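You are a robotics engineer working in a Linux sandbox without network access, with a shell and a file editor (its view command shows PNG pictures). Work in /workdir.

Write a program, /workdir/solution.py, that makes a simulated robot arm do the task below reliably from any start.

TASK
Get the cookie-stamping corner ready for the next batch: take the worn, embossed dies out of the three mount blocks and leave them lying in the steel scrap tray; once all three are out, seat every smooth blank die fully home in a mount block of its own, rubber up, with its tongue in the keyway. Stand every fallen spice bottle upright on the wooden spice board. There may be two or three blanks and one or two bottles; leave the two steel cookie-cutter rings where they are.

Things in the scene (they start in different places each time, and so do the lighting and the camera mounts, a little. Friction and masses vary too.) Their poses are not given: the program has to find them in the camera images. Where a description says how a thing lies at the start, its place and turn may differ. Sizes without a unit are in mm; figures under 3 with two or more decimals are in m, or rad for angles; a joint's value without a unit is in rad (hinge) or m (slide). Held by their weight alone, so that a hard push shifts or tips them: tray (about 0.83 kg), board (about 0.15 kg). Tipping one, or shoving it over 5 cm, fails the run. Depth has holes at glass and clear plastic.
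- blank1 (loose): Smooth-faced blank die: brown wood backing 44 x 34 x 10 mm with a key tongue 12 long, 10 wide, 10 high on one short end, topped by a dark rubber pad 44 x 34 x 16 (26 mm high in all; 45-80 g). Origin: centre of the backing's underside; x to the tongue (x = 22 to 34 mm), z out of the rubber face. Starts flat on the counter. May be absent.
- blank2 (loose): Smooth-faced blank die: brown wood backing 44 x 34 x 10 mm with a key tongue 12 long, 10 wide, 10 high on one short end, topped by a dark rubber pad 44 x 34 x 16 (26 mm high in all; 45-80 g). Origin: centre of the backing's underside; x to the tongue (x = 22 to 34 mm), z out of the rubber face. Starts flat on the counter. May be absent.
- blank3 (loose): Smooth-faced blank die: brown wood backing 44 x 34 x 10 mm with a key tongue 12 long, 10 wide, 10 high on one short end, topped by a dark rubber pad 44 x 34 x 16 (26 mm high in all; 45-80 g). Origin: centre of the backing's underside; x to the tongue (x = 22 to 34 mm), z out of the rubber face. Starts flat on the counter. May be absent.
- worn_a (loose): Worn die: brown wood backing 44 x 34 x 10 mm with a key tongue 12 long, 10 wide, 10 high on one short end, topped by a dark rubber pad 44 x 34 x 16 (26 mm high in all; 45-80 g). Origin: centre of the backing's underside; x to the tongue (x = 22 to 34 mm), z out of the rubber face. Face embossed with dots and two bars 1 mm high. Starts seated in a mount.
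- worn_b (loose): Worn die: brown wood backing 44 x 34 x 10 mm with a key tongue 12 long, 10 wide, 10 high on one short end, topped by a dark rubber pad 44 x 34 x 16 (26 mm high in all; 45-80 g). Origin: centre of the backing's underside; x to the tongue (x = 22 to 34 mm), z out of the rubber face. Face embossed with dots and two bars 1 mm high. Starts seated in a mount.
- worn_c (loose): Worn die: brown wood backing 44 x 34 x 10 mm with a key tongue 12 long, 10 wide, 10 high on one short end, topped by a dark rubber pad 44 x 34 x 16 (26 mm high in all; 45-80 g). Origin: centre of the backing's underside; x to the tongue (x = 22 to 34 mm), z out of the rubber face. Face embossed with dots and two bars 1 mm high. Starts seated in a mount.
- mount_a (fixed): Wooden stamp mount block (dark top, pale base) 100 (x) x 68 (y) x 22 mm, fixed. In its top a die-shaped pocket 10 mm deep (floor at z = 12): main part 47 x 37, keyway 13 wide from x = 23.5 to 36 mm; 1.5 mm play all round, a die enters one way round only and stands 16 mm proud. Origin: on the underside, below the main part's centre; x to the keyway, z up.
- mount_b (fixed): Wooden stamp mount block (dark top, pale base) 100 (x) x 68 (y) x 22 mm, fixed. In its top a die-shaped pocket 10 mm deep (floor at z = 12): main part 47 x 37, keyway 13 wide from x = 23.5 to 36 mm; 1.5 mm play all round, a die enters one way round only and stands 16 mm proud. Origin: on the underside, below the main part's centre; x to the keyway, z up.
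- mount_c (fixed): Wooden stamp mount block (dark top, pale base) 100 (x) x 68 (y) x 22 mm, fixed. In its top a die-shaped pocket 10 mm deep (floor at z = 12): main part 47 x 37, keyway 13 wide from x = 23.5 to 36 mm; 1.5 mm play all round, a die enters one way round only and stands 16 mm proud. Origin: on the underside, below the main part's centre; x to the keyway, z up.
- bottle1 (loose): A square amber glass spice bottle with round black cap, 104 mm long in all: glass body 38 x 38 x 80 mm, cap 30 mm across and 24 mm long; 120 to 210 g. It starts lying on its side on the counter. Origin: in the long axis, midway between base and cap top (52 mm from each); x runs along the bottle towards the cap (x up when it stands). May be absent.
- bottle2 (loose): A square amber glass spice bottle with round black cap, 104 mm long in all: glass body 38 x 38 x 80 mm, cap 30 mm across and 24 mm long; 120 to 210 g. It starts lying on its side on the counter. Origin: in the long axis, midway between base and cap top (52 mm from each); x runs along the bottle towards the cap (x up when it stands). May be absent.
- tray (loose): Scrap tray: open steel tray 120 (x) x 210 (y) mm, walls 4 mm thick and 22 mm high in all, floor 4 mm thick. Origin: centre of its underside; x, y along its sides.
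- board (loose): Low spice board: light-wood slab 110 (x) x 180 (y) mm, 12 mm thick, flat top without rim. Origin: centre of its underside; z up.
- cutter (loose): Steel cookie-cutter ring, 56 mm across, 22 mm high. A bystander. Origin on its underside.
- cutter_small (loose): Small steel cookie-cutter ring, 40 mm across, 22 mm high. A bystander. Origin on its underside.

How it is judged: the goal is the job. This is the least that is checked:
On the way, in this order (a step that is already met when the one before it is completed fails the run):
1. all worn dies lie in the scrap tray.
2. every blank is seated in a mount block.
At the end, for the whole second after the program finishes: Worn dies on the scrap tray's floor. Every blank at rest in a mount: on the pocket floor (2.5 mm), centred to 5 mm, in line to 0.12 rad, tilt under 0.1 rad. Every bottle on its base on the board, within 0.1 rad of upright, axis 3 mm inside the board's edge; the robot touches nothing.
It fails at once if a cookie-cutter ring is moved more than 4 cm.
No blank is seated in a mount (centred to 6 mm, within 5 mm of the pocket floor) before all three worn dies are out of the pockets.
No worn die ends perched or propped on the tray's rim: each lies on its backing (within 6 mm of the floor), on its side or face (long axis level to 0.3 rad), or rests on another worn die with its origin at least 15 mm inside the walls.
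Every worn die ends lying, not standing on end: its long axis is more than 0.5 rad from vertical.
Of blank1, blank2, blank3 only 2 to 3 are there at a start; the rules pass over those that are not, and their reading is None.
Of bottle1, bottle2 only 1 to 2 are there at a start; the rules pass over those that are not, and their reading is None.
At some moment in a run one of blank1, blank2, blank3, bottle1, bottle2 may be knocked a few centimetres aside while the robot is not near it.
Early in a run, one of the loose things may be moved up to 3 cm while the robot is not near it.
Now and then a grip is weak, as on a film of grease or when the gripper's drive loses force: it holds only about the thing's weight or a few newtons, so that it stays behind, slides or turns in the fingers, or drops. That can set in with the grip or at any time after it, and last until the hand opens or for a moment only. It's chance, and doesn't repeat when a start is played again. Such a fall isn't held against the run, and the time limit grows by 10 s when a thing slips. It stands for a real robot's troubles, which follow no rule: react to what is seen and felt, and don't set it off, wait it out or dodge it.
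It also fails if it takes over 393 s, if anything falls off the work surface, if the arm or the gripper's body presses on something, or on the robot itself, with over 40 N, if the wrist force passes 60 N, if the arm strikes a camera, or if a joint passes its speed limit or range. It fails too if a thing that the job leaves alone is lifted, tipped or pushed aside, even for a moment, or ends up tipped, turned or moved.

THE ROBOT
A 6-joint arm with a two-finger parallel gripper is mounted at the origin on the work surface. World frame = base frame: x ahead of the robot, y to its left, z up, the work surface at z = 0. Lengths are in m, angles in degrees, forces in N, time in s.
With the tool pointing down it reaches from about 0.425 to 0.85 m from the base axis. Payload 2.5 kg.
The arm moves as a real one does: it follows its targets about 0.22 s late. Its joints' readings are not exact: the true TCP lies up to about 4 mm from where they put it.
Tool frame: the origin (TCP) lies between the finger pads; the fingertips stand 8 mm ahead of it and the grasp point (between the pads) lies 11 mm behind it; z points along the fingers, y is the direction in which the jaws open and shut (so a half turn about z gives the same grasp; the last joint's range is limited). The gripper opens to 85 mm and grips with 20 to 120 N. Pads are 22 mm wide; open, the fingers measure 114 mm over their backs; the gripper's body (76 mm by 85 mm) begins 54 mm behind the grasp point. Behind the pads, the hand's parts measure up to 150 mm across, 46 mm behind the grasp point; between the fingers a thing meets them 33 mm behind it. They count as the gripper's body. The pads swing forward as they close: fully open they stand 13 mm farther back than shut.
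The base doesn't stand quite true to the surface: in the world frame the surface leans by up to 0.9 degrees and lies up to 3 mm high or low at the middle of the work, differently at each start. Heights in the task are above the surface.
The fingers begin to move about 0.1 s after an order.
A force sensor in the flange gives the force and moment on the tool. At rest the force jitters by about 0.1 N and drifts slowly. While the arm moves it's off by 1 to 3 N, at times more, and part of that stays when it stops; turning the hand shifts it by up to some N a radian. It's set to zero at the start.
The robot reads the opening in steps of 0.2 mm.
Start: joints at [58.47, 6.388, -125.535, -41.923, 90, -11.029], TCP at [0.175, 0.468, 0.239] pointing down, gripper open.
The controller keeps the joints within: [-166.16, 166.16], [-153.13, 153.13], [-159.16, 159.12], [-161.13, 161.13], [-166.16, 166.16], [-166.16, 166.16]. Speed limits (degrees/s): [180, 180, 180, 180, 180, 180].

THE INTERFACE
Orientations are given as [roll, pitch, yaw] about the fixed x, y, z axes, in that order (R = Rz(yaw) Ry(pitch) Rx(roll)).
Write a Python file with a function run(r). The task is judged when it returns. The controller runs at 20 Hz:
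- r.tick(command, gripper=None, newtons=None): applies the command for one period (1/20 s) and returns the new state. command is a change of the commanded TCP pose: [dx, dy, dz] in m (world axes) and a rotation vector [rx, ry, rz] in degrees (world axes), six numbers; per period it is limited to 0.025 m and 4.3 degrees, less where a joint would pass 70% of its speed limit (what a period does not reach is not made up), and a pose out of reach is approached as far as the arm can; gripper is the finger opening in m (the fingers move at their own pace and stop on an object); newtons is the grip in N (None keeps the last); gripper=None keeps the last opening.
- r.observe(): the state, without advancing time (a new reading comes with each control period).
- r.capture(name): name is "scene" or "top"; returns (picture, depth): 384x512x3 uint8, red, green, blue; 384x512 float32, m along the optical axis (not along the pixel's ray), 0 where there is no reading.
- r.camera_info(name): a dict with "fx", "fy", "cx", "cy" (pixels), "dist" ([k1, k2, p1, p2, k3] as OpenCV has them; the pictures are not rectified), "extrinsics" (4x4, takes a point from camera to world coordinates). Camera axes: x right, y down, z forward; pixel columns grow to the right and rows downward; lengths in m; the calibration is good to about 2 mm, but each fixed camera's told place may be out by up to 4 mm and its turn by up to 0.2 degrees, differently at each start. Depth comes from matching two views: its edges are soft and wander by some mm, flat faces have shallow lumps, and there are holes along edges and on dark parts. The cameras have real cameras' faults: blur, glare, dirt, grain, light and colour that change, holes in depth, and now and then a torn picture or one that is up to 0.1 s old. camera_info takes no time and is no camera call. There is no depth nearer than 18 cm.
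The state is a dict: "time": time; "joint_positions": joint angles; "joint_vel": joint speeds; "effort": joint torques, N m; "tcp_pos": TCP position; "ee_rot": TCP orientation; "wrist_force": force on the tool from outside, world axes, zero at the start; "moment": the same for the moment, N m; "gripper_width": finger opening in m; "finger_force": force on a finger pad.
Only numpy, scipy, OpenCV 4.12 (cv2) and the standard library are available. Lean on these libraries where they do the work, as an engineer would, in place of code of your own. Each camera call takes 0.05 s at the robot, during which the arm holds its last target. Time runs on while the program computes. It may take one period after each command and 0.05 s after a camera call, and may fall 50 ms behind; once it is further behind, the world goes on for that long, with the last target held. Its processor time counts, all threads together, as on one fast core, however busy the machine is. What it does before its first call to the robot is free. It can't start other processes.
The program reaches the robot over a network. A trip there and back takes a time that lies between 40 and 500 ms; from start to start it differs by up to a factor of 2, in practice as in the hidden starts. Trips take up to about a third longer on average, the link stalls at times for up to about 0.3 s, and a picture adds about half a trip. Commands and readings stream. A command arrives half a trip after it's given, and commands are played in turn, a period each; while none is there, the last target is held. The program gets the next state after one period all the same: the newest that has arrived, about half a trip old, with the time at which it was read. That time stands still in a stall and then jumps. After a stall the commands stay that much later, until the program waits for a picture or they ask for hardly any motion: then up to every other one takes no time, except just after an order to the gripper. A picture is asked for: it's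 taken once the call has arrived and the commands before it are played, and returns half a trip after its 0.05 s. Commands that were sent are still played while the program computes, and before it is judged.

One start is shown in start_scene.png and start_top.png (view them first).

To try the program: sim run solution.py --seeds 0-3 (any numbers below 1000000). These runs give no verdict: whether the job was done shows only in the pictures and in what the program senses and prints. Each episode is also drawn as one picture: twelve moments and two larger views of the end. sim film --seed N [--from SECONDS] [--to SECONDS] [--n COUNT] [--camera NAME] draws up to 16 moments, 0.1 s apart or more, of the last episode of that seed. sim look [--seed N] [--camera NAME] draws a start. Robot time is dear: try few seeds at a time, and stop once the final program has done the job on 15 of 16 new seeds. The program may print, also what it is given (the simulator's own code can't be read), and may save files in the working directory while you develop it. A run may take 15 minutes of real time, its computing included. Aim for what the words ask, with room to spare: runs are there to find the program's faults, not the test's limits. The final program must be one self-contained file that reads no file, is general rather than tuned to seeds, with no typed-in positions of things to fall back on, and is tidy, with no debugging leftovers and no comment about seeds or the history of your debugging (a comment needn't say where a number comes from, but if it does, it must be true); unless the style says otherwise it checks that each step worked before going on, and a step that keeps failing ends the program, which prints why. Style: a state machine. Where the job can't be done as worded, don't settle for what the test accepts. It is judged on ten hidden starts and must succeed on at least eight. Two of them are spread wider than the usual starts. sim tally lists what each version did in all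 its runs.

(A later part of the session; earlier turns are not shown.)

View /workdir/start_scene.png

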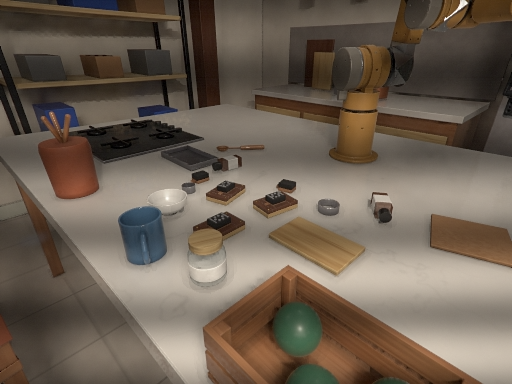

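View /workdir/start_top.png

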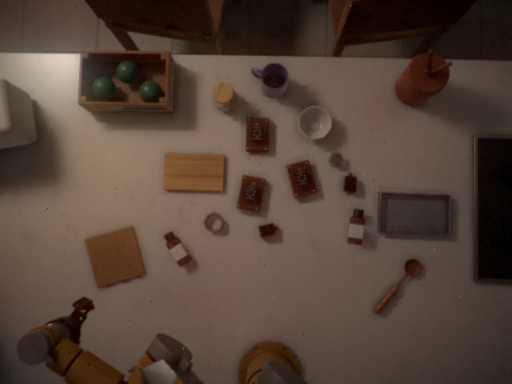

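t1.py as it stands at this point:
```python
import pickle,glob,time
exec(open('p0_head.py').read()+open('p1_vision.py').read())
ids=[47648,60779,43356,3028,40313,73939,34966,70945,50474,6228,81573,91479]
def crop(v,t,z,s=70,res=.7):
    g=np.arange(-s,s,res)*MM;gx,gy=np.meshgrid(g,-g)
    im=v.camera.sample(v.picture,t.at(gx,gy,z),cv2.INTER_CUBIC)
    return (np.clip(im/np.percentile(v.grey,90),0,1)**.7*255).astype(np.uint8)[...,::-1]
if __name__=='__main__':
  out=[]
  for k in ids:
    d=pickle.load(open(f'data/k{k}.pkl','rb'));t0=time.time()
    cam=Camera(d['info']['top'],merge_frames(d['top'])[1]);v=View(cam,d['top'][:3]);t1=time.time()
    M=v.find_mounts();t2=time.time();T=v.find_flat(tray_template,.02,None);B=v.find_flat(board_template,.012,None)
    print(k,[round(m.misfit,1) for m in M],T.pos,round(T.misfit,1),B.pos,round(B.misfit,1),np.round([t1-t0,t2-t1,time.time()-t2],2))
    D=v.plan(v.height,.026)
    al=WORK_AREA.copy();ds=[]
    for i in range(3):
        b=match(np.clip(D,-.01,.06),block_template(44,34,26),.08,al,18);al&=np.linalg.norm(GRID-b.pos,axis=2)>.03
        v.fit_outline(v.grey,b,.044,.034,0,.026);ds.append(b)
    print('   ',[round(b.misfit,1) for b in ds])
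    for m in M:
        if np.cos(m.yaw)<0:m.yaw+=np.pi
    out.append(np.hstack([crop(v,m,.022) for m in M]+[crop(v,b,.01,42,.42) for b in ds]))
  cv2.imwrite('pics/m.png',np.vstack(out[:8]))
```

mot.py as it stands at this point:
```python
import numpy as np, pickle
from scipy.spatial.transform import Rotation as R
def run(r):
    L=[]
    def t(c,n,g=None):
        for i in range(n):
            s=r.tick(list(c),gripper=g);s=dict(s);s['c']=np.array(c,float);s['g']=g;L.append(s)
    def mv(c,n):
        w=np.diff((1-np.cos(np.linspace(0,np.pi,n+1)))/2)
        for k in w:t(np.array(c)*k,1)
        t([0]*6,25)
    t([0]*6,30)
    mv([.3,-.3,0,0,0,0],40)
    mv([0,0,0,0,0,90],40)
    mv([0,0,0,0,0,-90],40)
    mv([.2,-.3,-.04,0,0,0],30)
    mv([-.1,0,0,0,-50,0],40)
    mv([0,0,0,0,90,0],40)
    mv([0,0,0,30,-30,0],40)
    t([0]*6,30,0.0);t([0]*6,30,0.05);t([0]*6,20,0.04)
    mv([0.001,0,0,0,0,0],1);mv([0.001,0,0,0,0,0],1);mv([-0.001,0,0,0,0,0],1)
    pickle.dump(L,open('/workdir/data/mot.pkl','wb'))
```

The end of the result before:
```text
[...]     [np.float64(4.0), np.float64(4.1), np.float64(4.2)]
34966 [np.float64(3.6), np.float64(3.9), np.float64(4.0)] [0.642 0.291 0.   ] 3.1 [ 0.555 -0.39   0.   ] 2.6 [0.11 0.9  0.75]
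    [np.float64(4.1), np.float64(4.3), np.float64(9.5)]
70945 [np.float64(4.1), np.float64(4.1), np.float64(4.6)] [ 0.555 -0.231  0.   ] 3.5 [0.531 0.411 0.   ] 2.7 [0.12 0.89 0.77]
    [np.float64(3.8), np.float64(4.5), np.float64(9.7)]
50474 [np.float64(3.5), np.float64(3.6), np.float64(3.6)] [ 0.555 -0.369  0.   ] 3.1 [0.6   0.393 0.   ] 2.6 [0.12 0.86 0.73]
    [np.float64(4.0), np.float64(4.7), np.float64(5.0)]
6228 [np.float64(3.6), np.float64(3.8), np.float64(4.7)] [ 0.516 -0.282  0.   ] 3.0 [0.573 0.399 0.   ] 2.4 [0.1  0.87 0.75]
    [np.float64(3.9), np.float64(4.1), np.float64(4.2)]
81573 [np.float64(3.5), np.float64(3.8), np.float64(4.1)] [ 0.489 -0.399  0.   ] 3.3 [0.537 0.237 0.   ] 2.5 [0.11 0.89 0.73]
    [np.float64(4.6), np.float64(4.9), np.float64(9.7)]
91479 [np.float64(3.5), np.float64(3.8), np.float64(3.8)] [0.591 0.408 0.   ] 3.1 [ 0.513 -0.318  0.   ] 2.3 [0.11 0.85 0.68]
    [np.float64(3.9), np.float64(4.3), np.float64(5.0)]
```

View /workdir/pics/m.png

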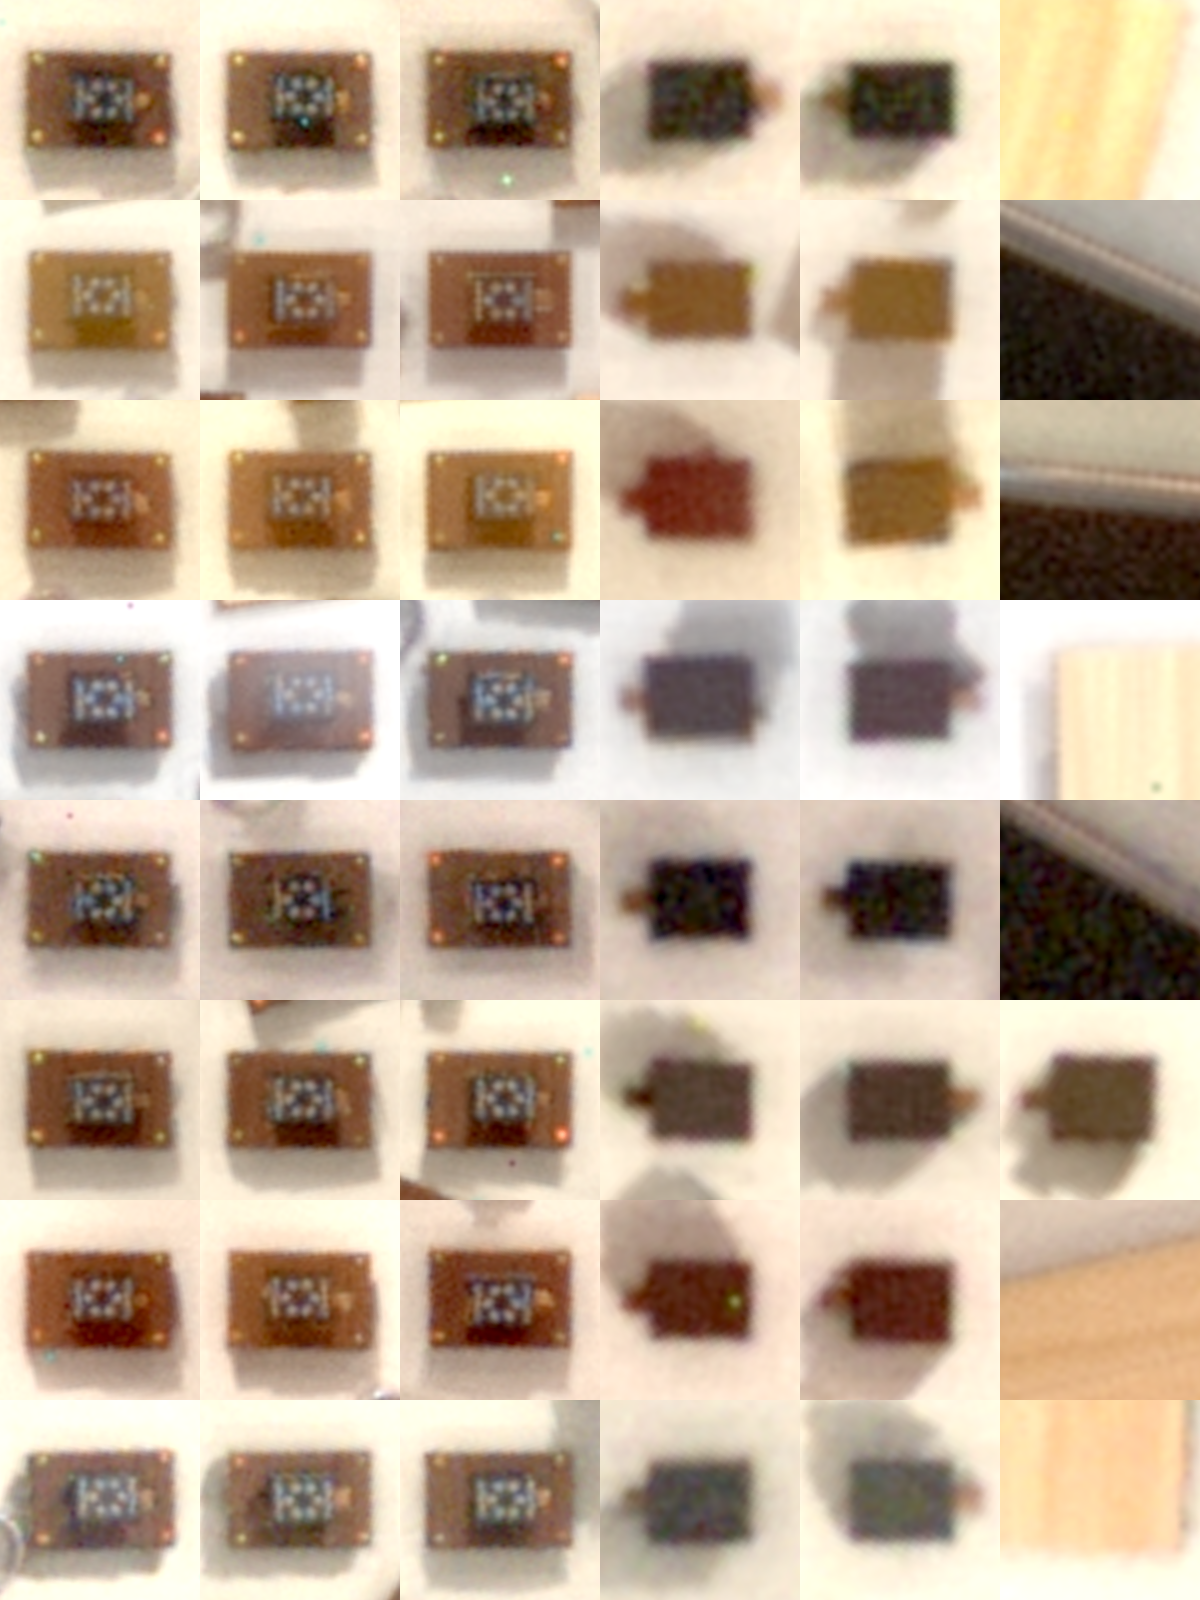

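```bash
cd /workdir; cat > kin.py <<'E'
exec(open('p0_head.py').read())
import pickle
from scipy.optimize import least_squares
L=pickle.load(open('data/mot.pkl','rb'))
def fk(q,p):
    q=np.radians(q);a=q[1]-q[2];f=a+q[3]
    R=rot('z',q[0])@rot('y',f)@rot('z',q[4]-np.pi/2)@rot('y',np.pi/2)@rot('z',q[5]+np.pi)
    w=np.array([p[1]*np.sin(q[1])+p[2]*np.sin(a)+p[4]*np.sin(f),p[3],p[0]+p[1]*np.cos(q[1])+p[2]*np.cos(a)+p[4]*np.cos(f)])
    return rot('z',q[0])@w+p[5]*R[:,2],R
o=least_squares(lambda p:np.concatenate([fk(s['joint_positions'],p)[0]-s['tcp_pos'] for s in L[::5]]),[.3,.35,.3,.1,.2,.2]);print(o.x,o.cost)
s=L[460];print(fk(s['joint_positions'],o.x)[1]-Rotation.from_euler('xyz',s['ee_rot'],degrees=True).as_matrix())
print(fk([58.47, 6.388, -125.535, -41.923, 90, -11.029],o.x))
E
python3 kin.py
cat > exp1.py <<'E'
import pickle
class A:
    def __init__(s,r):
        s.r=r;s.p=np.array([.1751,.46834,.2393]);s.R=rot('z',np.radians(69.5))@rot('x',np.pi);s.L=[];s.tag=''
    def step(s,p,R,g=None,n=None):
        c=np.r_[p-s.p,np.degrees(Rotation.from_matrix(R@s.R.T).as_rotvec())];s.p=p;s.R=R
        s.s=s.r.tick(list(c),gripper=g,newtons=n);s.L.append(dict(s.s,p=p,R=R,tag=s.tag))
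    def mv(s,p,R,n,lin=False):
        p0,R0=s.p,s.R;rv=Rotation.from_matrix(R@R0.T).as_rotvec()
        for k in range(1,n+1):
            u=k/n if lin else (1-np.cos(np.pi*k/n))/2
            s.step(p0+(p-p0)*u,Rotation.from_rotvec(rv*u).as_matrix()@R0)
    def w(s,n,g=None,f=None):
        for i in range(n):s.step(s.p,s.R,g,f)
    def F(s):return np.mean([x['wrist_force'] for x in s.L[-4:]],0)
    def guard(s,d,v,lim,th,tag):
        s.tag=tag;f0=s.F();p0=s.p
        while np.linalg.norm(s.p-p0)<lim and np.linalg.norm(s.s['wrist_force']-f0)<th:s.step(s.p+d*v/20,s.R)
        s.w(20);s.tag=''
def run(r):
    fr=[r.capture('top') for i in range(3)];cam=Camera(r.camera_info('top'),merge_frames(fr)[1]);v=View(cam,fr)
    M=v.find_mounts();a=A(r);a.w(1)
    m=min(M,key=lambda m:m.pos[0])
    if np.cos(m.yaw)<0:m.yaw+=np.pi
    W=lambda p:cam.lean@(p-WORK_MIDDLE)+WORK_MIDDLE
    R=cam.lean@rot('z',m.yaw)@rot('x',np.pi);ex,ey=R[:,0],-R[:,1]
    print(m,W(m.at(0,0,.038)))
    a.w(1,0.0,20)
    a.mv(W(m.at(0,0,.12)),R,70);a.mv(W(m.at(0,0,.06)),R,20);a.w(25)
    a.guard(-UP,.003,.03,4,'z');z=a.s['tcp_pos'][2]
    a.mv(a.p+UP*.015,R,10);a.w(20,.06)
    p=a.p.copy();p[2]=z-.012-.002;a.mv(p,R,20);a.w(20)
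    a.guard(ey,.004,.03,4,'y+');y1=a.s['tcp_pos'];a.mv(p,R,15);a.w(20)
    a.guard(-ey,.004,.03,4,'y-');y2=a.s['tcp_pos'];p=p+ey*(((y1+y2)/2-p)@ey);a.mv(p+UP*.002,R,15);a.w(20);p=a.p
    a.tag='close';a.w(25,0.,40)
    for t,d in(('gy+',ey),('gy-',-ey),('gx+',ex),('gx-',-ex)):
        a.guard(d,.002,.008,4,t);a.mv(p,R,10);a.w(18)
    a.tag='lift';a.mv(p+UP*.02,R,20);a.w(20)
    a.mv(p+UP*.013+ex*.004,R,10);a.w(20);a.guard(-UP,.003,.013,4,'rim')
    a.mv(p+UP*.02,R,10);a.mv(p+UP*.1,R,20)
    a.mv(np.array([.3,.4,.15]),R,50);a.w(20)
    fr2=[r.capture('top') for i in range(3)]
    pickle.dump((a.L,R,cam.lean,fr2,r.camera_info('top'),m.pos,m.yaw),open('/workdir/data/e1.pkl','wb'))
E
cat p0_head.py p1_vision.py exp1.py > e.py; sim run e.py --seeds 0
cat > an1.py <<'E'
import pickle,numpy as np
np.set_printoptions(precision=2,suppress=True,linewidth=200)
L,R,*_=pickle.load(open('data/e1.pkl','rb'));B=R@np.diag([1,-1,-1])
p0=[s for s in L if s['tag']=='close'][0]['p']
import itertools
for t,g in itertools.groupby(L,lambda s:s['tag']):
    g=list(g)
    if t:
        print(t)
        for s in g[-46::3]:print('  ',round(s['time'],2),(s['p']-p0)@B*1e3,(s['tcp_pos']-p0)@B*1e3,(s['wrist_force']-g[0]['wrist_force'])@B,(s['moment']-g[0]['moment'])@B,round(s['gripper_width']*1e3,1),round(s['finger_force'],1))
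E
python3 an1.py
```

```text
[0.3138  0.35404 0.30158 0.09566 0.22698 0.22484] 3.113665897852836e-20
[[ 5.04485342e-13 -1.17239551e-13  6.38378239e-16]
 [-7.44959650e-14 -4.57855975e-13 -5.55111512e-17]
 [-1.12243548e-13 -2.21933583e-13 -1.11022302e-16]]
(array([0.17510276, 0.46833175, 0.23930682]), array([[ 3.50223729e-01,  9.36666077e-01,  2.32234203e-16],
       [ 9.36666077e-01, -3.50223729e-01,  3.78526751e-16],
       [ 4.35887096e-16,  8.49568491e-17, -1.00000000e+00]]))
seed 0: ran (62.27 s, 0.92 s of it while the program computed)
  peaks (forces smoothed over 0.04 s; joint_speed as a share of its limit): {'wrist_N': 25.74, 'joint_speed': 0.22}
  printed:
    Thing(pos=array([ 0.53151709, -0.04683   ,  0.        ]), yaw=np.float64(5.941718052815238), top=0.0, lie='flat', misfit=np.float64(4.25158995904847)) [ 0.53156505 -0.04718974  0.03757589]
seed 0 drawn, picture: /workdir/pics/film_16_0.png
1 run
z
   11.89 [-0.06  2.14 13.63] [-0.06  2.17 15.35] [ 0.66 -0.44 -1.1 ] [-0.01  0.01  0.01] 0.0 0.0
   12.05 [-0.06  2.14 13.18] [-0.06  2.16 14.86] [-0.24 -0.37 -1.18] [-0.02 -0.   -0.  ] 0.0 0.0
   12.19 [-0.06  2.14 12.73] [-0.06  2.15 14.44] [ 0.14 -0.26 -1.12] [-0.02  0.01 -0.  ] 0.0 0.0
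   12.34 [-0.05  2.13 12.28] [-0.06  2.15 13.99] [-0.17 -0.02 -0.8 ] [0.   0.03 0.  ] 0.0 0.0
   12.49 [-0.05  2.13 11.83] [-0.06  2.15 13.54] [-0.23  0.28 -0.33] [0.   0.01 0.01] 0.0 0.0
   12.65 [-0.05  2.12 11.38] [-0.05  2.15 13.07] [ 0.01  0.22 -0.45] [-0.    0.01  0.01] 0.0 0.0
   12.79 [-0.05  2.12 10.93] [-0.04  2.14 12.66] [-0.06  0.64 -0.7 ] [0.01 0.01 0.01] 0.0 0.0
   12.94 [-0.05  2.12 10.48] [-0.05  2.14 12.19] [ 0.07 -0.07 -0.4 ] [-0.01 -0.    0.01] 0.0 0.1
   13.09 [-0.04  2.11 10.03] [ 0.3   2.17 12.15] [-0.96  0.15  2.71] [-0.02  0.22 -0.01] 0.0 1.6
   13.25 [-0.04  2.11  9.88] [ 0.69  2.21 12.11] [-2.   -0.36  6.35] [-0.04  0.45 -0.01] 0.0 3.4
   13.4 [-0.04  2.11  9.88] [ 1.06  2.24 12.09] [-3.16 -0.69  8.43] [-0.06  0.57 -0.  ] 0.0 4.4
   13.55 [-0.04  2.11  9.88] [ 1.44  2.27 12.07] [-4.02 -0.39 10.47] [-0.07  0.71  0.01] 0.0 5.5
   13.69 [-0.04  2.11  9.88] [ 1.5   2.28 12.02] [-7.38 -0.66 15.42] [-0.15  1.44 -0.  ] 0.0 7.8
   13.84 [-0.04  2.11  9.88] [ 1.52  2.29 12.01] [-8.24 -1.22 15.8 ] [-0.18  1.63 -0.  ] 0.0 8.3
   14.0 [-0.04  2.11  9.88] [ 1.52  2.28 12.02] [-8.39 -1.02 16.2 ] [-0.2   1.67 -0.01] 0.0 8.4
   14.14 [-0.04  2.11  9.88] [ 1.51  2.29 12.  ] [-8.47 -1.18 15.86] [-0.19  1.68 -0.  ] 0.0 8.4
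y+
   20.39 [ 0.01 13.01 -2.  ] [-0.   10.73 -2.  ] [0.28 0.11 0.53] [0.02 0.01 0.02] 60.0 0.0
   20.55 [ 0.01 13.61 -2.  ] [ 0.01 11.37 -2.  ] [ 0.53  0.07 -0.22] [ 0.01 -0.02  0.01] 60.0 0.0
   20.7 [ 0.01 14.21 -2.  ] [-0.01 11.96 -2.01] [ 0.7   0.55 -0.4 ] [ 0.03 -0.01  0.01] 60.0 0.0
   20.85 [ 0.01 14.81 -2.  ] [ 0.   12.56 -2.01] [0.35 0.03 0.56] [0.03 0.01 0.01] 60.0 0.0
   20.99 [ 0.01 15.41 -2.  ] [ 0.   13.09 -2.  ] [0.21 0.01 0.05] [-0.01 -0.    0.02] 60.0 0.1
   21.14 [ 0.01 16.01 -2.  ] [ 0.01 13.68 -2.  ] [-0.11  0.15  0.38] [-0.02  0.02  0.02] 60.0 0.1
   21.3 [ 0.01 16.61 -2.  ] [ 0.01 14.31 -2.  ] [-0.46  0.68  0.23] [-0.01  0.05  0.02] 60.0 0.1
   21.45 [ 0.01 17.21 -2.  ] [-0.   14.54 -2.03] [-0.46 -1.16  0.99] [-0.32  0.14 -0.02] 60.0 0.9
   21.6 [ 0.01 17.81 -2.  ] [ 0.04 14.63 -2.03] [-0.98 -3.31  1.8 ] [-0.76  0.28 -0.04] 60.0 1.9
   21.74 [ 0.01 18.01 -2.  ] [ 0.09 14.7  -2.02] [-2.23 -5.72  2.39] [-1.24  0.4  -0.07] 60.0 3.1
   21.9 [ 0.01 18.01 -2.  ] [ 0.1  14.75 -2.05] [-2.67 -6.73  3.07] [-1.52  0.51 -0.09] 60.0 3.8
   22.05 [ 0.01 18.01 -2.  ] [ 0.15 14.79 -2.06] [-3.25 -8.17  3.85] [-1.78  0.61 -0.09] 60.0 4.4
   22.19 [ 0.01 18.01 -2.  ] [ 0.17 14.81 -2.06] [-3.26 -8.81  3.85] [-1.99  0.66 -0.11] 60.0 4.9
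   22.35 [ 0.01 18.01 -2.  ] [ 0.18 14.83 -2.07] [-3.68 -8.88  3.88] [-2.04  0.68 -0.12] 60.0 5.0
   22.5 [ 0.01 18.01 -2.  ] [ 0.17 14.84 -2.08] [-3.41 -9.16  3.89] [-2.03  0.68 -0.11] 60.0 5.0
   22.65 [ 0.01 18.01 -2.  ] [ 0.19 14.82 -2.06] [-3.46 -9.52  4.16] [-2.05  0.68 -0.11] 60.0 5.0
y-
   28.25 [  0.01 -13.39  -2.  ] [ -0.   -10.56  -2.  ] [-0.93  0.01  0.2 ] [0.01 0.03 0.01] 60.0 0.0
   28.4 [  0.01 -13.99  -2.  ] [  0.01 -11.15  -2.  ] [-0.78  0.26  0.97] [0.02 0.01 0.02] 60.0 0.0
   28.55 [  0.01 -14.59  -2.  ] [  0.   -11.7   -1.99] [-0.43  0.43  0.41] [0.04 0.02 0.02] 60.0 0.1
   28.7 [  0.01 -15.19  -2.  ] [  0.   -12.31  -1.99] [-0.25  0.76  0.78] [0.07 0.   0.01] 60.0 0.1
   28.84 [  0.01 -15.79  -2.  ] [ -0.   -12.88  -2.  ] [-0.75  1.3   0.43] [ 0.07  0.03 -0.01] 60.0 0.1
   29.0 [  0.01 -16.39  -2.  ] [  0.   -13.51  -1.99] [-0.07  0.82  1.06] [ 0.05  0.   -0.  ] 60.0 0.1
   29.14 [  0.01 -16.99  -2.  ] [ -0.   -14.09  -2.  ] [-0.12  0.32  1.01] [0.05 0.01 0.01] 60.0 0.1
   29.29 [  0.01 -17.59  -2.  ] [  0.07 -14.33  -1.9 ] [0.   1.46 0.71] [ 0.33 -0.05 -0.02] 60.0 0.8
   29.45 [  0.01 -18.19  -2.  ] [  0.1  -14.43  -1.81] [-0.72  3.71  1.37] [ 0.7  -0.03 -0.02] 60.0 1.7
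   29.6 [  0.01 -18.39  -2.  ] [  0.1  -14.55  -1.75] [-0.69  5.74  1.87] [ 1.16  0.01 -0.01] 60.0 2.8
   29.75 [  0.01 -18.39  -2.  ] [  0.13 -14.63  -1.66] [-0.6   7.94  2.39] [ 1.48  0.04 -0.01] 60.0 3.6
   29.9 [  0.01 -18.39  -2.  ] [  0.14 -14.7   -1.59] [-1.21  9.03  2.57] [ 1.74  0.07 -0.01] 60.0 4.2
   30.04 [  0.01 -18.39  -2.  ] [  0.15 -14.77  -1.52] [-1.18  9.54  3.39] [ 1.96  0.1  -0.  ] 60.0 4.8
   30.15 [  0.01 -18.39  -2.  ] [  0.18 -14.83  -1.45] [-1.26 10.28  3.82] [ 2.13  0.13 -0.01] 60.0 5.1
   30.35 [  0.01 -18.39  -2.  ] [  0.19 -14.85  -1.4 ] [-1.   11.3   3.45] [ 2.19  0.12 -0.  ] 60.0 5.3
   30.49 [  0.01 -18.39  -2.  ] [  0.18 -14.86  -1.41] [-1.05 11.35  4.17] [ 2.2   0.12 -0.01] 60.0 5.4
close
   32.29 [0. 0. 0.] [-0.01 -0.07 -0.  ] [0. 0. 0.] [0. 0. 0.] 60.0 0.0
   32.43 [0. 0. 0.] [-0.02 -0.03 -0.01] [ 0.03 -0.01 -0.22] [ 0.01  0.01 -0.01] 60.0 0.0
   32.59 [0. 0. 0.] [-0.01 -0.02  0.  ] [-0.19 -0.35  0.09] [0.   0.02 0.  ] 60.0 0.0
   32.75 [0. 0. 0.] [ 0.   -0.    0.01] [ 0.26 -0.06  0.13] [-0.01  0.   -0.01] 55.3 0.0
   32.9 [0. 0. 0.] [ 0.13 -0.08  0.16] [-6.92  0.07 13.96] [-0.17  1.22 -0.01] 33.1 23.6
   33.04 [0. 0. 0.] [0.3  0.   0.31] [-0.29 -0.17  0.94] [-0.02  0.03 -0.01] 32.6 40.5
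   33.19 [0. 0. 0.] [0.31 0.01 0.33] [-0.15  0.13  1.87] [-0.02  0.05  0.01] 32.6 40.5
   33.35 [0. 0. 0.] [0.32 0.01 0.34] [-0.16  0.02  1.61] [-0.    0.06  0.  ] 32.6 40.5
   33.49 [0. 0. 0.] [0.31 0.02 0.32] [-0.53  0.12  1.7 ] [-0.01  0.05 -0.  ] 32.6 40.5
gy+
   33.9 [-0.   0.8 -0. ] [0.31 0.   0.33] [ 0.12 -0.13  0.03] [-0.    0.01 -0.01] 32.6 40.5
   34.05 [-0.   1.1 -0. ] [0.31 0.01 0.32] [-0.34 -0.2   0.23] [-0.01 -0.01  0.01] 32.6 40.5
   34.19 [-0.   1.4 -0. ] [0.28 0.13 0.33] [ 0.12 -0.67 -0.15] [-0.1  -0.05 -0.01] 32.6 40.5
   34.34 [-0.   1.7 -0. ] [0.24 0.41 0.32] [ 0.39 -0.52  0.5 ] [-0.13 -0.01  0.  ] 32.6 40.6
   34.5 [-0.  2. -0.] [0.24 0.81 0.32] [ 0.33 -0.86  0.69] [-0.15 -0.05 -0.  ] 32.6 40.6
   34.65 [-0.   2.3 -0. ] [0.19 1.12 0.31] [ 0.38 -0.87  0.98] [-0.14 -0.05 -0.  ] 32.6 40.6
   34.79 [-0.   2.6 -0. ] [0.19 1.28 0.31] [-0.09 -0.99  0.98] [-0.26 -0.02 -0.01] 32.6 40.6
   34.94 [-0.   2.9 -0. ] [0.2  1.33 0.32] [-0.07 -2.37  0.92] [-0.44  0.05 -0.04] 32.6 40.6
   35.1 [-0.   3.2 -0. ] [0.2  1.38 0.32] [-0.38 -3.43  1.9 ] [-0.69  0.12 -0.07] 32.6 40.7
   35.25 [-0.   3.3 -0. ] [0.21 1.44 0.33] [-1.47 -5.29  2.7 ] [-1.03  0.25 -0.11] 32.6 40.7
   35.39 [-0.   3.3 -0. ] [0.2  1.49 0.33] [-1.72 -6.36  2.37] [-1.25  0.33 -0.13] 32.6 40.8
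   35.54 [-0.   3.3 -0. ] [0.21 1.54 0.33] [-2.06 -7.48  3.09] [-1.45  0.41 -0.15] 32.6 40.8
   35.68 [-0.   3.3 -0. ] [0.21 1.57 0.33] [-2.48 -8.3   3.12] [-1.6   0.47 -0.15] 32.6 40.8
   35.84 [-0.   3.3 -0. ] [0.22 1.58 0.33] [-2.55 -8.26  3.68] [-1.63  0.51 -0.17] 32.6 40.9
   36.0 [-0.   3.3 -0. ] [0.23 1.57 0.33] [-2.79 -8.45  3.97] [-1.63  0.5  -0.16] 32.6 40.9
   36.14 [-0.   3.3 -0. ] [0.23 1.58 0.34] [-2.62 -8.22  3.44] [-1.63  0.52 -0.17] 32.6 40.9
gy-
   37.79 [ 0.  -0.5  0. ] [0.2  0.63 0.31] [-0.54  0.49  1.26] [ 0.11  0.06 -0.01] 32.6 40.9
   37.94 [ 0.  -0.8  0. ] [0.21 0.56 0.3 ] [-0.77  0.78  1.74] [ 0.12  0.08 -0.01] 32.6 40.9
   38.09 [ 0.  -1.1  0. ] [0.23 0.55 0.32] [-0.47  1.03  1.28] [ 0.17  0.08 -0.  ] 32.6 40.9
   38.25 [ 0.  -1.4  0. ] [0.23 0.31 0.3 ] [-0.31  0.49  1.34] [ 0.11  0.05 -0.01] 32.6 41.0
   38.4 [ 0.  -1.7  0. ] [ 0.26 -0.03  0.32] [-0.13  0.04  1.36] [ 0.09  0.03 -0.01] 32.6 40.9
   38.55 [ 0. -2.  0.] [ 0.25 -0.26  0.31] [-0.29  1.52  1.27] [ 0.17  0.06 -0.01] 32.6 40.9
   38.69 [ 0.  -2.3  0. ] [ 0.26 -0.59  0.3 ] [-0.37  1.29  0.86] [ 0.15  0.07 -0.  ] 32.6 40.9
   38.85 [ 0.  -2.6  0. ] [ 0.28 -0.9   0.31] [-0.2   0.95  0.68] [ 0.11  0.05 -0.01] 32.6 41.0
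   39.0 [ 0.  -2.9  0. ] [ 0.27 -1.03  0.31] [-0.45  1.8   0.84] [ 0.28  0.02 -0.01] 32.6 40.9
   39.15 [ 0. -3.  0.] [ 0.29 -1.07  0.33] [-0.48  3.47  0.49] [ 0.49 -0.   -0.04] 32.6 40.9
   39.29 [ 0. -3.  0.] [ 0.29 -1.09  0.34] [-0.03  3.8   0.43] [ 0.65 -0.04 -0.06] 32.6 40.9
   39.44 [ 0. -3.  0.] [ 0.28 -1.13  0.35] [0.45 4.95 0.25] [ 0.85 -0.1  -0.07] 32.6 40.9
   39.59 [ 0. -3.  0.] [ 0.3  -1.16  0.37] [0.41 5.39 0.28] [ 0.93 -0.1  -0.08] 32.6 40.9
   39.75 [ 0. -3.  0.] [ 0.29 -1.18  0.37] [0.38 5.73 0.24] [ 0.96 -0.11 -0.08] 32.6 40.9
   39.89 [ 0. -3.  0.] [ 0.28 -1.17  0.36] [0.11 5.51 0.51] [ 0.97 -0.11 -0.07] 32.6 40.9
   40.05 [ 0. -3.  0.] [ 0.29 -1.17  0.37] [-0.12  5.68  0.44] [ 0.97 -0.11 -0.09] 32.6 40.9
gx+
   41.5 [ 0.1 -0.  -0. ] [ 0.17 -1.    0.3 ] [0. 0. 0.] [0. 0. 0.] 32.6 41.0
   41.64 [ 0.4 -0.  -0. ] [ 0.16 -1.    0.28] [ 0.12 -0.01  0.35] [-0.01  0.01 -0.  ] 32.6 41.0
   41.8 [ 0.7 -0.  -0. ] [ 0.17 -0.99  0.3 ] [ 0.45 -0.04  0.36] [-0.01  0.01 -0.01] 32.6 41.0
   41.93 [ 1. -0. -0.] [ 0.17 -1.    0.29] [-0.04  0.14  0.2 ] [-0.01  0.01 -0.02] 32.6 41.0
   42.1 [ 1.3 -0.  -0. ] [ 0.23 -0.96  0.29] [-1.26 -0.14  1.38] [-0.04  0.32  0.02] 32.6 41.1
   42.24 [ 1.6 -0.  -0. ] [ 0.39 -0.91  0.28] [-1.79  0.21  1.52] [-0.03  0.46  0.01] 32.6 41.2
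   42.39 [ 1.8 -0.  -0. ] [ 0.45 -0.92  0.26] [-4.54 -0.23  4.34] [-0.07  0.94 -0.03] 32.6 41.4
   42.55 [ 1.8 -0.  -0. ] [ 0.51 -0.89  0.25] [-7.73 -0.74  7.64] [-0.15  1.57 -0.05] 32.6 41.7
   42.69 [ 1.8 -0.  -0. ] [ 0.55 -0.88  0.24] [-10.42  -0.81  10.3 ] [-0.21  2.12 -0.07] 32.6 42.0
   42.84 [ 1.8 -0.  -0. ] [ 0.58 -0.88  0.21] [-12.98  -0.94  13.02] [-0.24  2.63 -0.1 ] 32.6 42.3
   42.99 [ 1.8 -0.  -0. ] [ 0.59 -0.89  0.2 ] [-14.18  -0.87  13.99] [-0.26  2.89 -0.11] 32.6 42.4
   43.14 [ 1.8 -0.  -0. ] [ 0.63 -0.88  0.22] [-14.37  -0.72  14.34] [-0.26  2.91 -0.13] 32.6 42.4
   43.3 [ 1.8 -0.  -0. ] [ 0.61 -0.87  0.22] [-14.26  -1.44  14.68] [-0.27  2.93 -0.12] 32.6 42.4
gx-
   44.8 [-0.1  0.   0. ] [ 0.49 -0.89  0.27] [0. 0. 0.] [0. 0. 0.] 32.6 41.3
   44.95 [-0.4  0.   0. ] [ 0.49 -0.9   0.28] [0.2  0.2  0.07] [ 0.   -0.01 -0.01] 32.6 41.3
   45.1 [-0.7  0.   0. ] [ 0.48 -0.89  0.26] [ 0.2   0.52 -0.21] [-0.    0.    0.01] 32.6 41.3
   45.25 [-1.  0.  0.] [ 0.49 -0.89  0.27] [ 0.53  0.37 -0.38] [ 0.01 -0.05 -0.  ] 32.6 41.3
   45.39 [-1.3  0.   0. ] [ 0.46 -0.9   0.29] [ 1.99  0.31 -2.14] [ 0.05 -0.37  0.02] 32.6 41.2
   45.55 [-1.4  0.   0. ] [ 0.38 -0.9   0.29] [ 4.27  0.43 -4.24] [ 0.1  -0.82  0.1 ] 32.6 40.9
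   45.69 [-1.4  0.   0. ] [ 0.17 -0.88  0.29] [ 4.27  0.19 -4.03] [ 0.13 -0.88  0.11] 32.6 40.9
   45.85 [-1.4  0.   0. ] [-0.09 -0.89  0.3 ] [ 4.86  0.74 -3.42] [ 0.15 -0.88  0.11] 32.6 41.0
   46.0 [-1.4  0.   0. ] [-0.29 -0.89  0.28] [ 4.59  1.01 -3.69] [ 0.15 -0.9   0.09] 32.6 41.0
   46.14 [-1.4  0.   0. ] [-0.34 -0.9   0.29] [ 4.44  1.13 -3.54] [ 0.15 -0.93  0.11] 32.6 41.0
   46.3 [-1.4  0.   0. ] [-0.35 -0.88  0.3 ] [ 4.81  1.12 -3.8 ] [ 0.15 -0.92  0.11] 32.6 41.0
   46.44 [-1.4  0.   0. ] [-0.35 -0.89  0.29] [ 4.7   1.04 -3.38] [ 0.14 -0.92  0.1 ] 32.6 41.0
lift
   49.1 [-0.09  0.17 20.  ] [-0.11  0.02 15.18] [ 2.63 -0.17 -8.77] [ 0.   -0.51 -0.  ] 32.6 40.3
   49.24 [-0.09  0.17 20.  ] [-0.06  0.09 18.16] [ 2.18  0.92 -8.58] [ 0.03 -0.5  -0.  ] 32.6 40.3
   49.39 [-0.09  0.17 20.  ] [-0.1   0.13 19.53] [ 2.54  0.61 -8.81] [ 0.03 -0.52  0.01] 32.6 40.3
   49.55 [-0.09  0.17 20.  ] [-0.2   0.15 19.76] [ 2.67  0.54 -9.26] [ 0.01 -0.53  0.  ] 32.6 40.3
   49.7 [-0.09  0.17 20.  ] [-0.18  0.18 19.87] [ 2.86  0.31 -8.85] [ 0.01 -0.53  0.  ] 32.6 40.3
   49.85 [-0.09  0.17 20.  ] [-0.15  0.16 19.93] [ 2.9   0.49 -9.  ] [ 0.   -0.54  0.  ] 32.6 40.3
   49.99 [ 0.74  0.16 18.56] [-0.14  0.16 19.96] [ 2.82  0.46 -9.07] [ 0.02 -0.52 -0.  ] 32.6 40.3
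   50.15 [ 2.55  0.13 15.42] [-0.12  0.16 19.99] [ 2.62  0.31 -9.15] [ 0.   -0.53 -0.  ] 32.6 40.3
   50.3 [ 3.84  0.11 13.17] [-0.13  0.16 19.98] [ 2.97  0.45 -9.3 ] [ 0.02 -0.52 -0.01] 32.6 40.3
   50.45 [ 3.94  0.11 13.  ] [-0.12  0.15 19.97] [ 3.08  0.48 -9.03] [ 0.02 -0.52  0.01] 32.6 40.3
   50.59 [ 3.94  0.11 13.  ] [ 0.58  0.18 17.85] [ 2.2   0.34 -8.95] [ 0.01 -0.52  0.02] 32.6 40.3
   50.73 [ 3.94  0.11 13.  ] [ 2.3   0.25 15.14] [ 2.29  0.37 -8.23] [-0.   -0.52  0.  ] 32.6 40.3
   50.89 [ 3.94  0.11 13.  ] [ 3.3   0.32 13.32] [ 1.81  0.3  -8.98] [ 0.02 -0.5  -0.  ] 32.6 40.3
   51.04 [ 3.94  0.11 13.  ] [ 3.71  0.36 13.1 ] [ 2.35  0.14 -8.79] [ 0.01 -0.51  0.01] 32.6 40.3
   51.2 [ 3.94  0.11 13.  ] [ 3.82  0.36 13.06] [ 2.2  -0.08 -8.96] [-0.   -0.5   0.02] 32.6 40.3
   51.34 [ 3.94  0.11 13.  ] [ 3.86  0.37 13.03] [ 2.18  0.38 -8.83] [ 0.01 -0.5   0.01] 32.6 40.3
rim
   51.85 [ 3.95  0.1  11.5 ] [ 3.91  0.11 12.96] [ 0.26 -0.04  0.09] [ 0.   -0.02  0.  ] 32.6 40.3
   52.0 [ 3.95  0.09 11.05] [ 3.94  0.1  12.7 ] [0.55 0.31 0.34] [-0.02  0.01 -0.01] 32.6 40.3
   52.15 [ 3.95  0.09 10.6 ] [ 3.96  0.1  12.28] [ 0.19 -0.02 -0.39] [-0.02 -0.01 -0.01] 32.6 40.3
   52.3 [ 3.96  0.09 10.15] [ 3.96  0.1  11.83] [ 0.53 -0.45 -0.73] [-0.03 -0.   -0.01] 32.6 40.3
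   52.45 [3.96 0.08 9.7 ] [ 3.94  0.1  11.37] [ 0.44 -0.23 -0.23] [-0.03 -0.01 -0.01] 32.6 40.3
   52.6 [3.96 0.08 9.25] [ 3.95  0.08 10.94] [ 0.49 -0.12 -0.84] [-0.04 -0.01  0.  ] 32.6 40.3
   52.75 [3.96 0.08 8.8 ] [ 3.96  0.08 10.49] [ 0.66 -0.01 -1.05] [-0.02 -0.03 -0.  ] 32.6 40.3
   52.89 [3.96 0.07 8.35] [ 4.1   0.1  10.22] [0.55 0.23 1.01] [-0.03 -0.01 -0.01] 32.6 40.4
   53.04 [3.97 0.07 7.9 ] [ 4.44  0.12 10.16] [-0.23  0.2   3.04] [-0.04  0.13 -0.02] 32.6 40.7
   53.2 [3.97 0.07 7.75] [ 4.79  0.14 10.08] [-1.29  0.03  7.23] [-0.05  0.31 -0.  ] 32.6 41.1
   53.35 [3.97 0.07 7.75] [ 5.13  0.18 10.01] [-1.79  1.04  9.13] [-0.04  0.39 -0.01] 32.6 41.2
   53.5 [3.97 0.07 7.75] [5.5  0.19 9.98] [-3.01  0.38 10.96] [-0.05  0.49 -0.01] 32.6 41.4
   53.65 [3.97 0.07 7.75] [5.79 0.22 9.94] [-2.96  0.37 12.65] [-0.08  0.56 -0.01] 32.6 41.6
   53.8 [3.97 0.07 7.75] [5.84 0.22 9.93] [-3.1   0.5  12.57] [-0.06  0.53  0.  ] 32.6 41.6
   53.93 [3.97 0.07 7.75] [5.86 0.22 9.94] [-3.38 -0.04 13.07] [-0.08  0.6  -0.01] 32.6 41.6
   54.1 [3.97 0.07 7.75] [5.86 0.23 9.94] [-3.46  0.63 13.07] [-0.08  0.61 -0.01] 32.6 41.6
```

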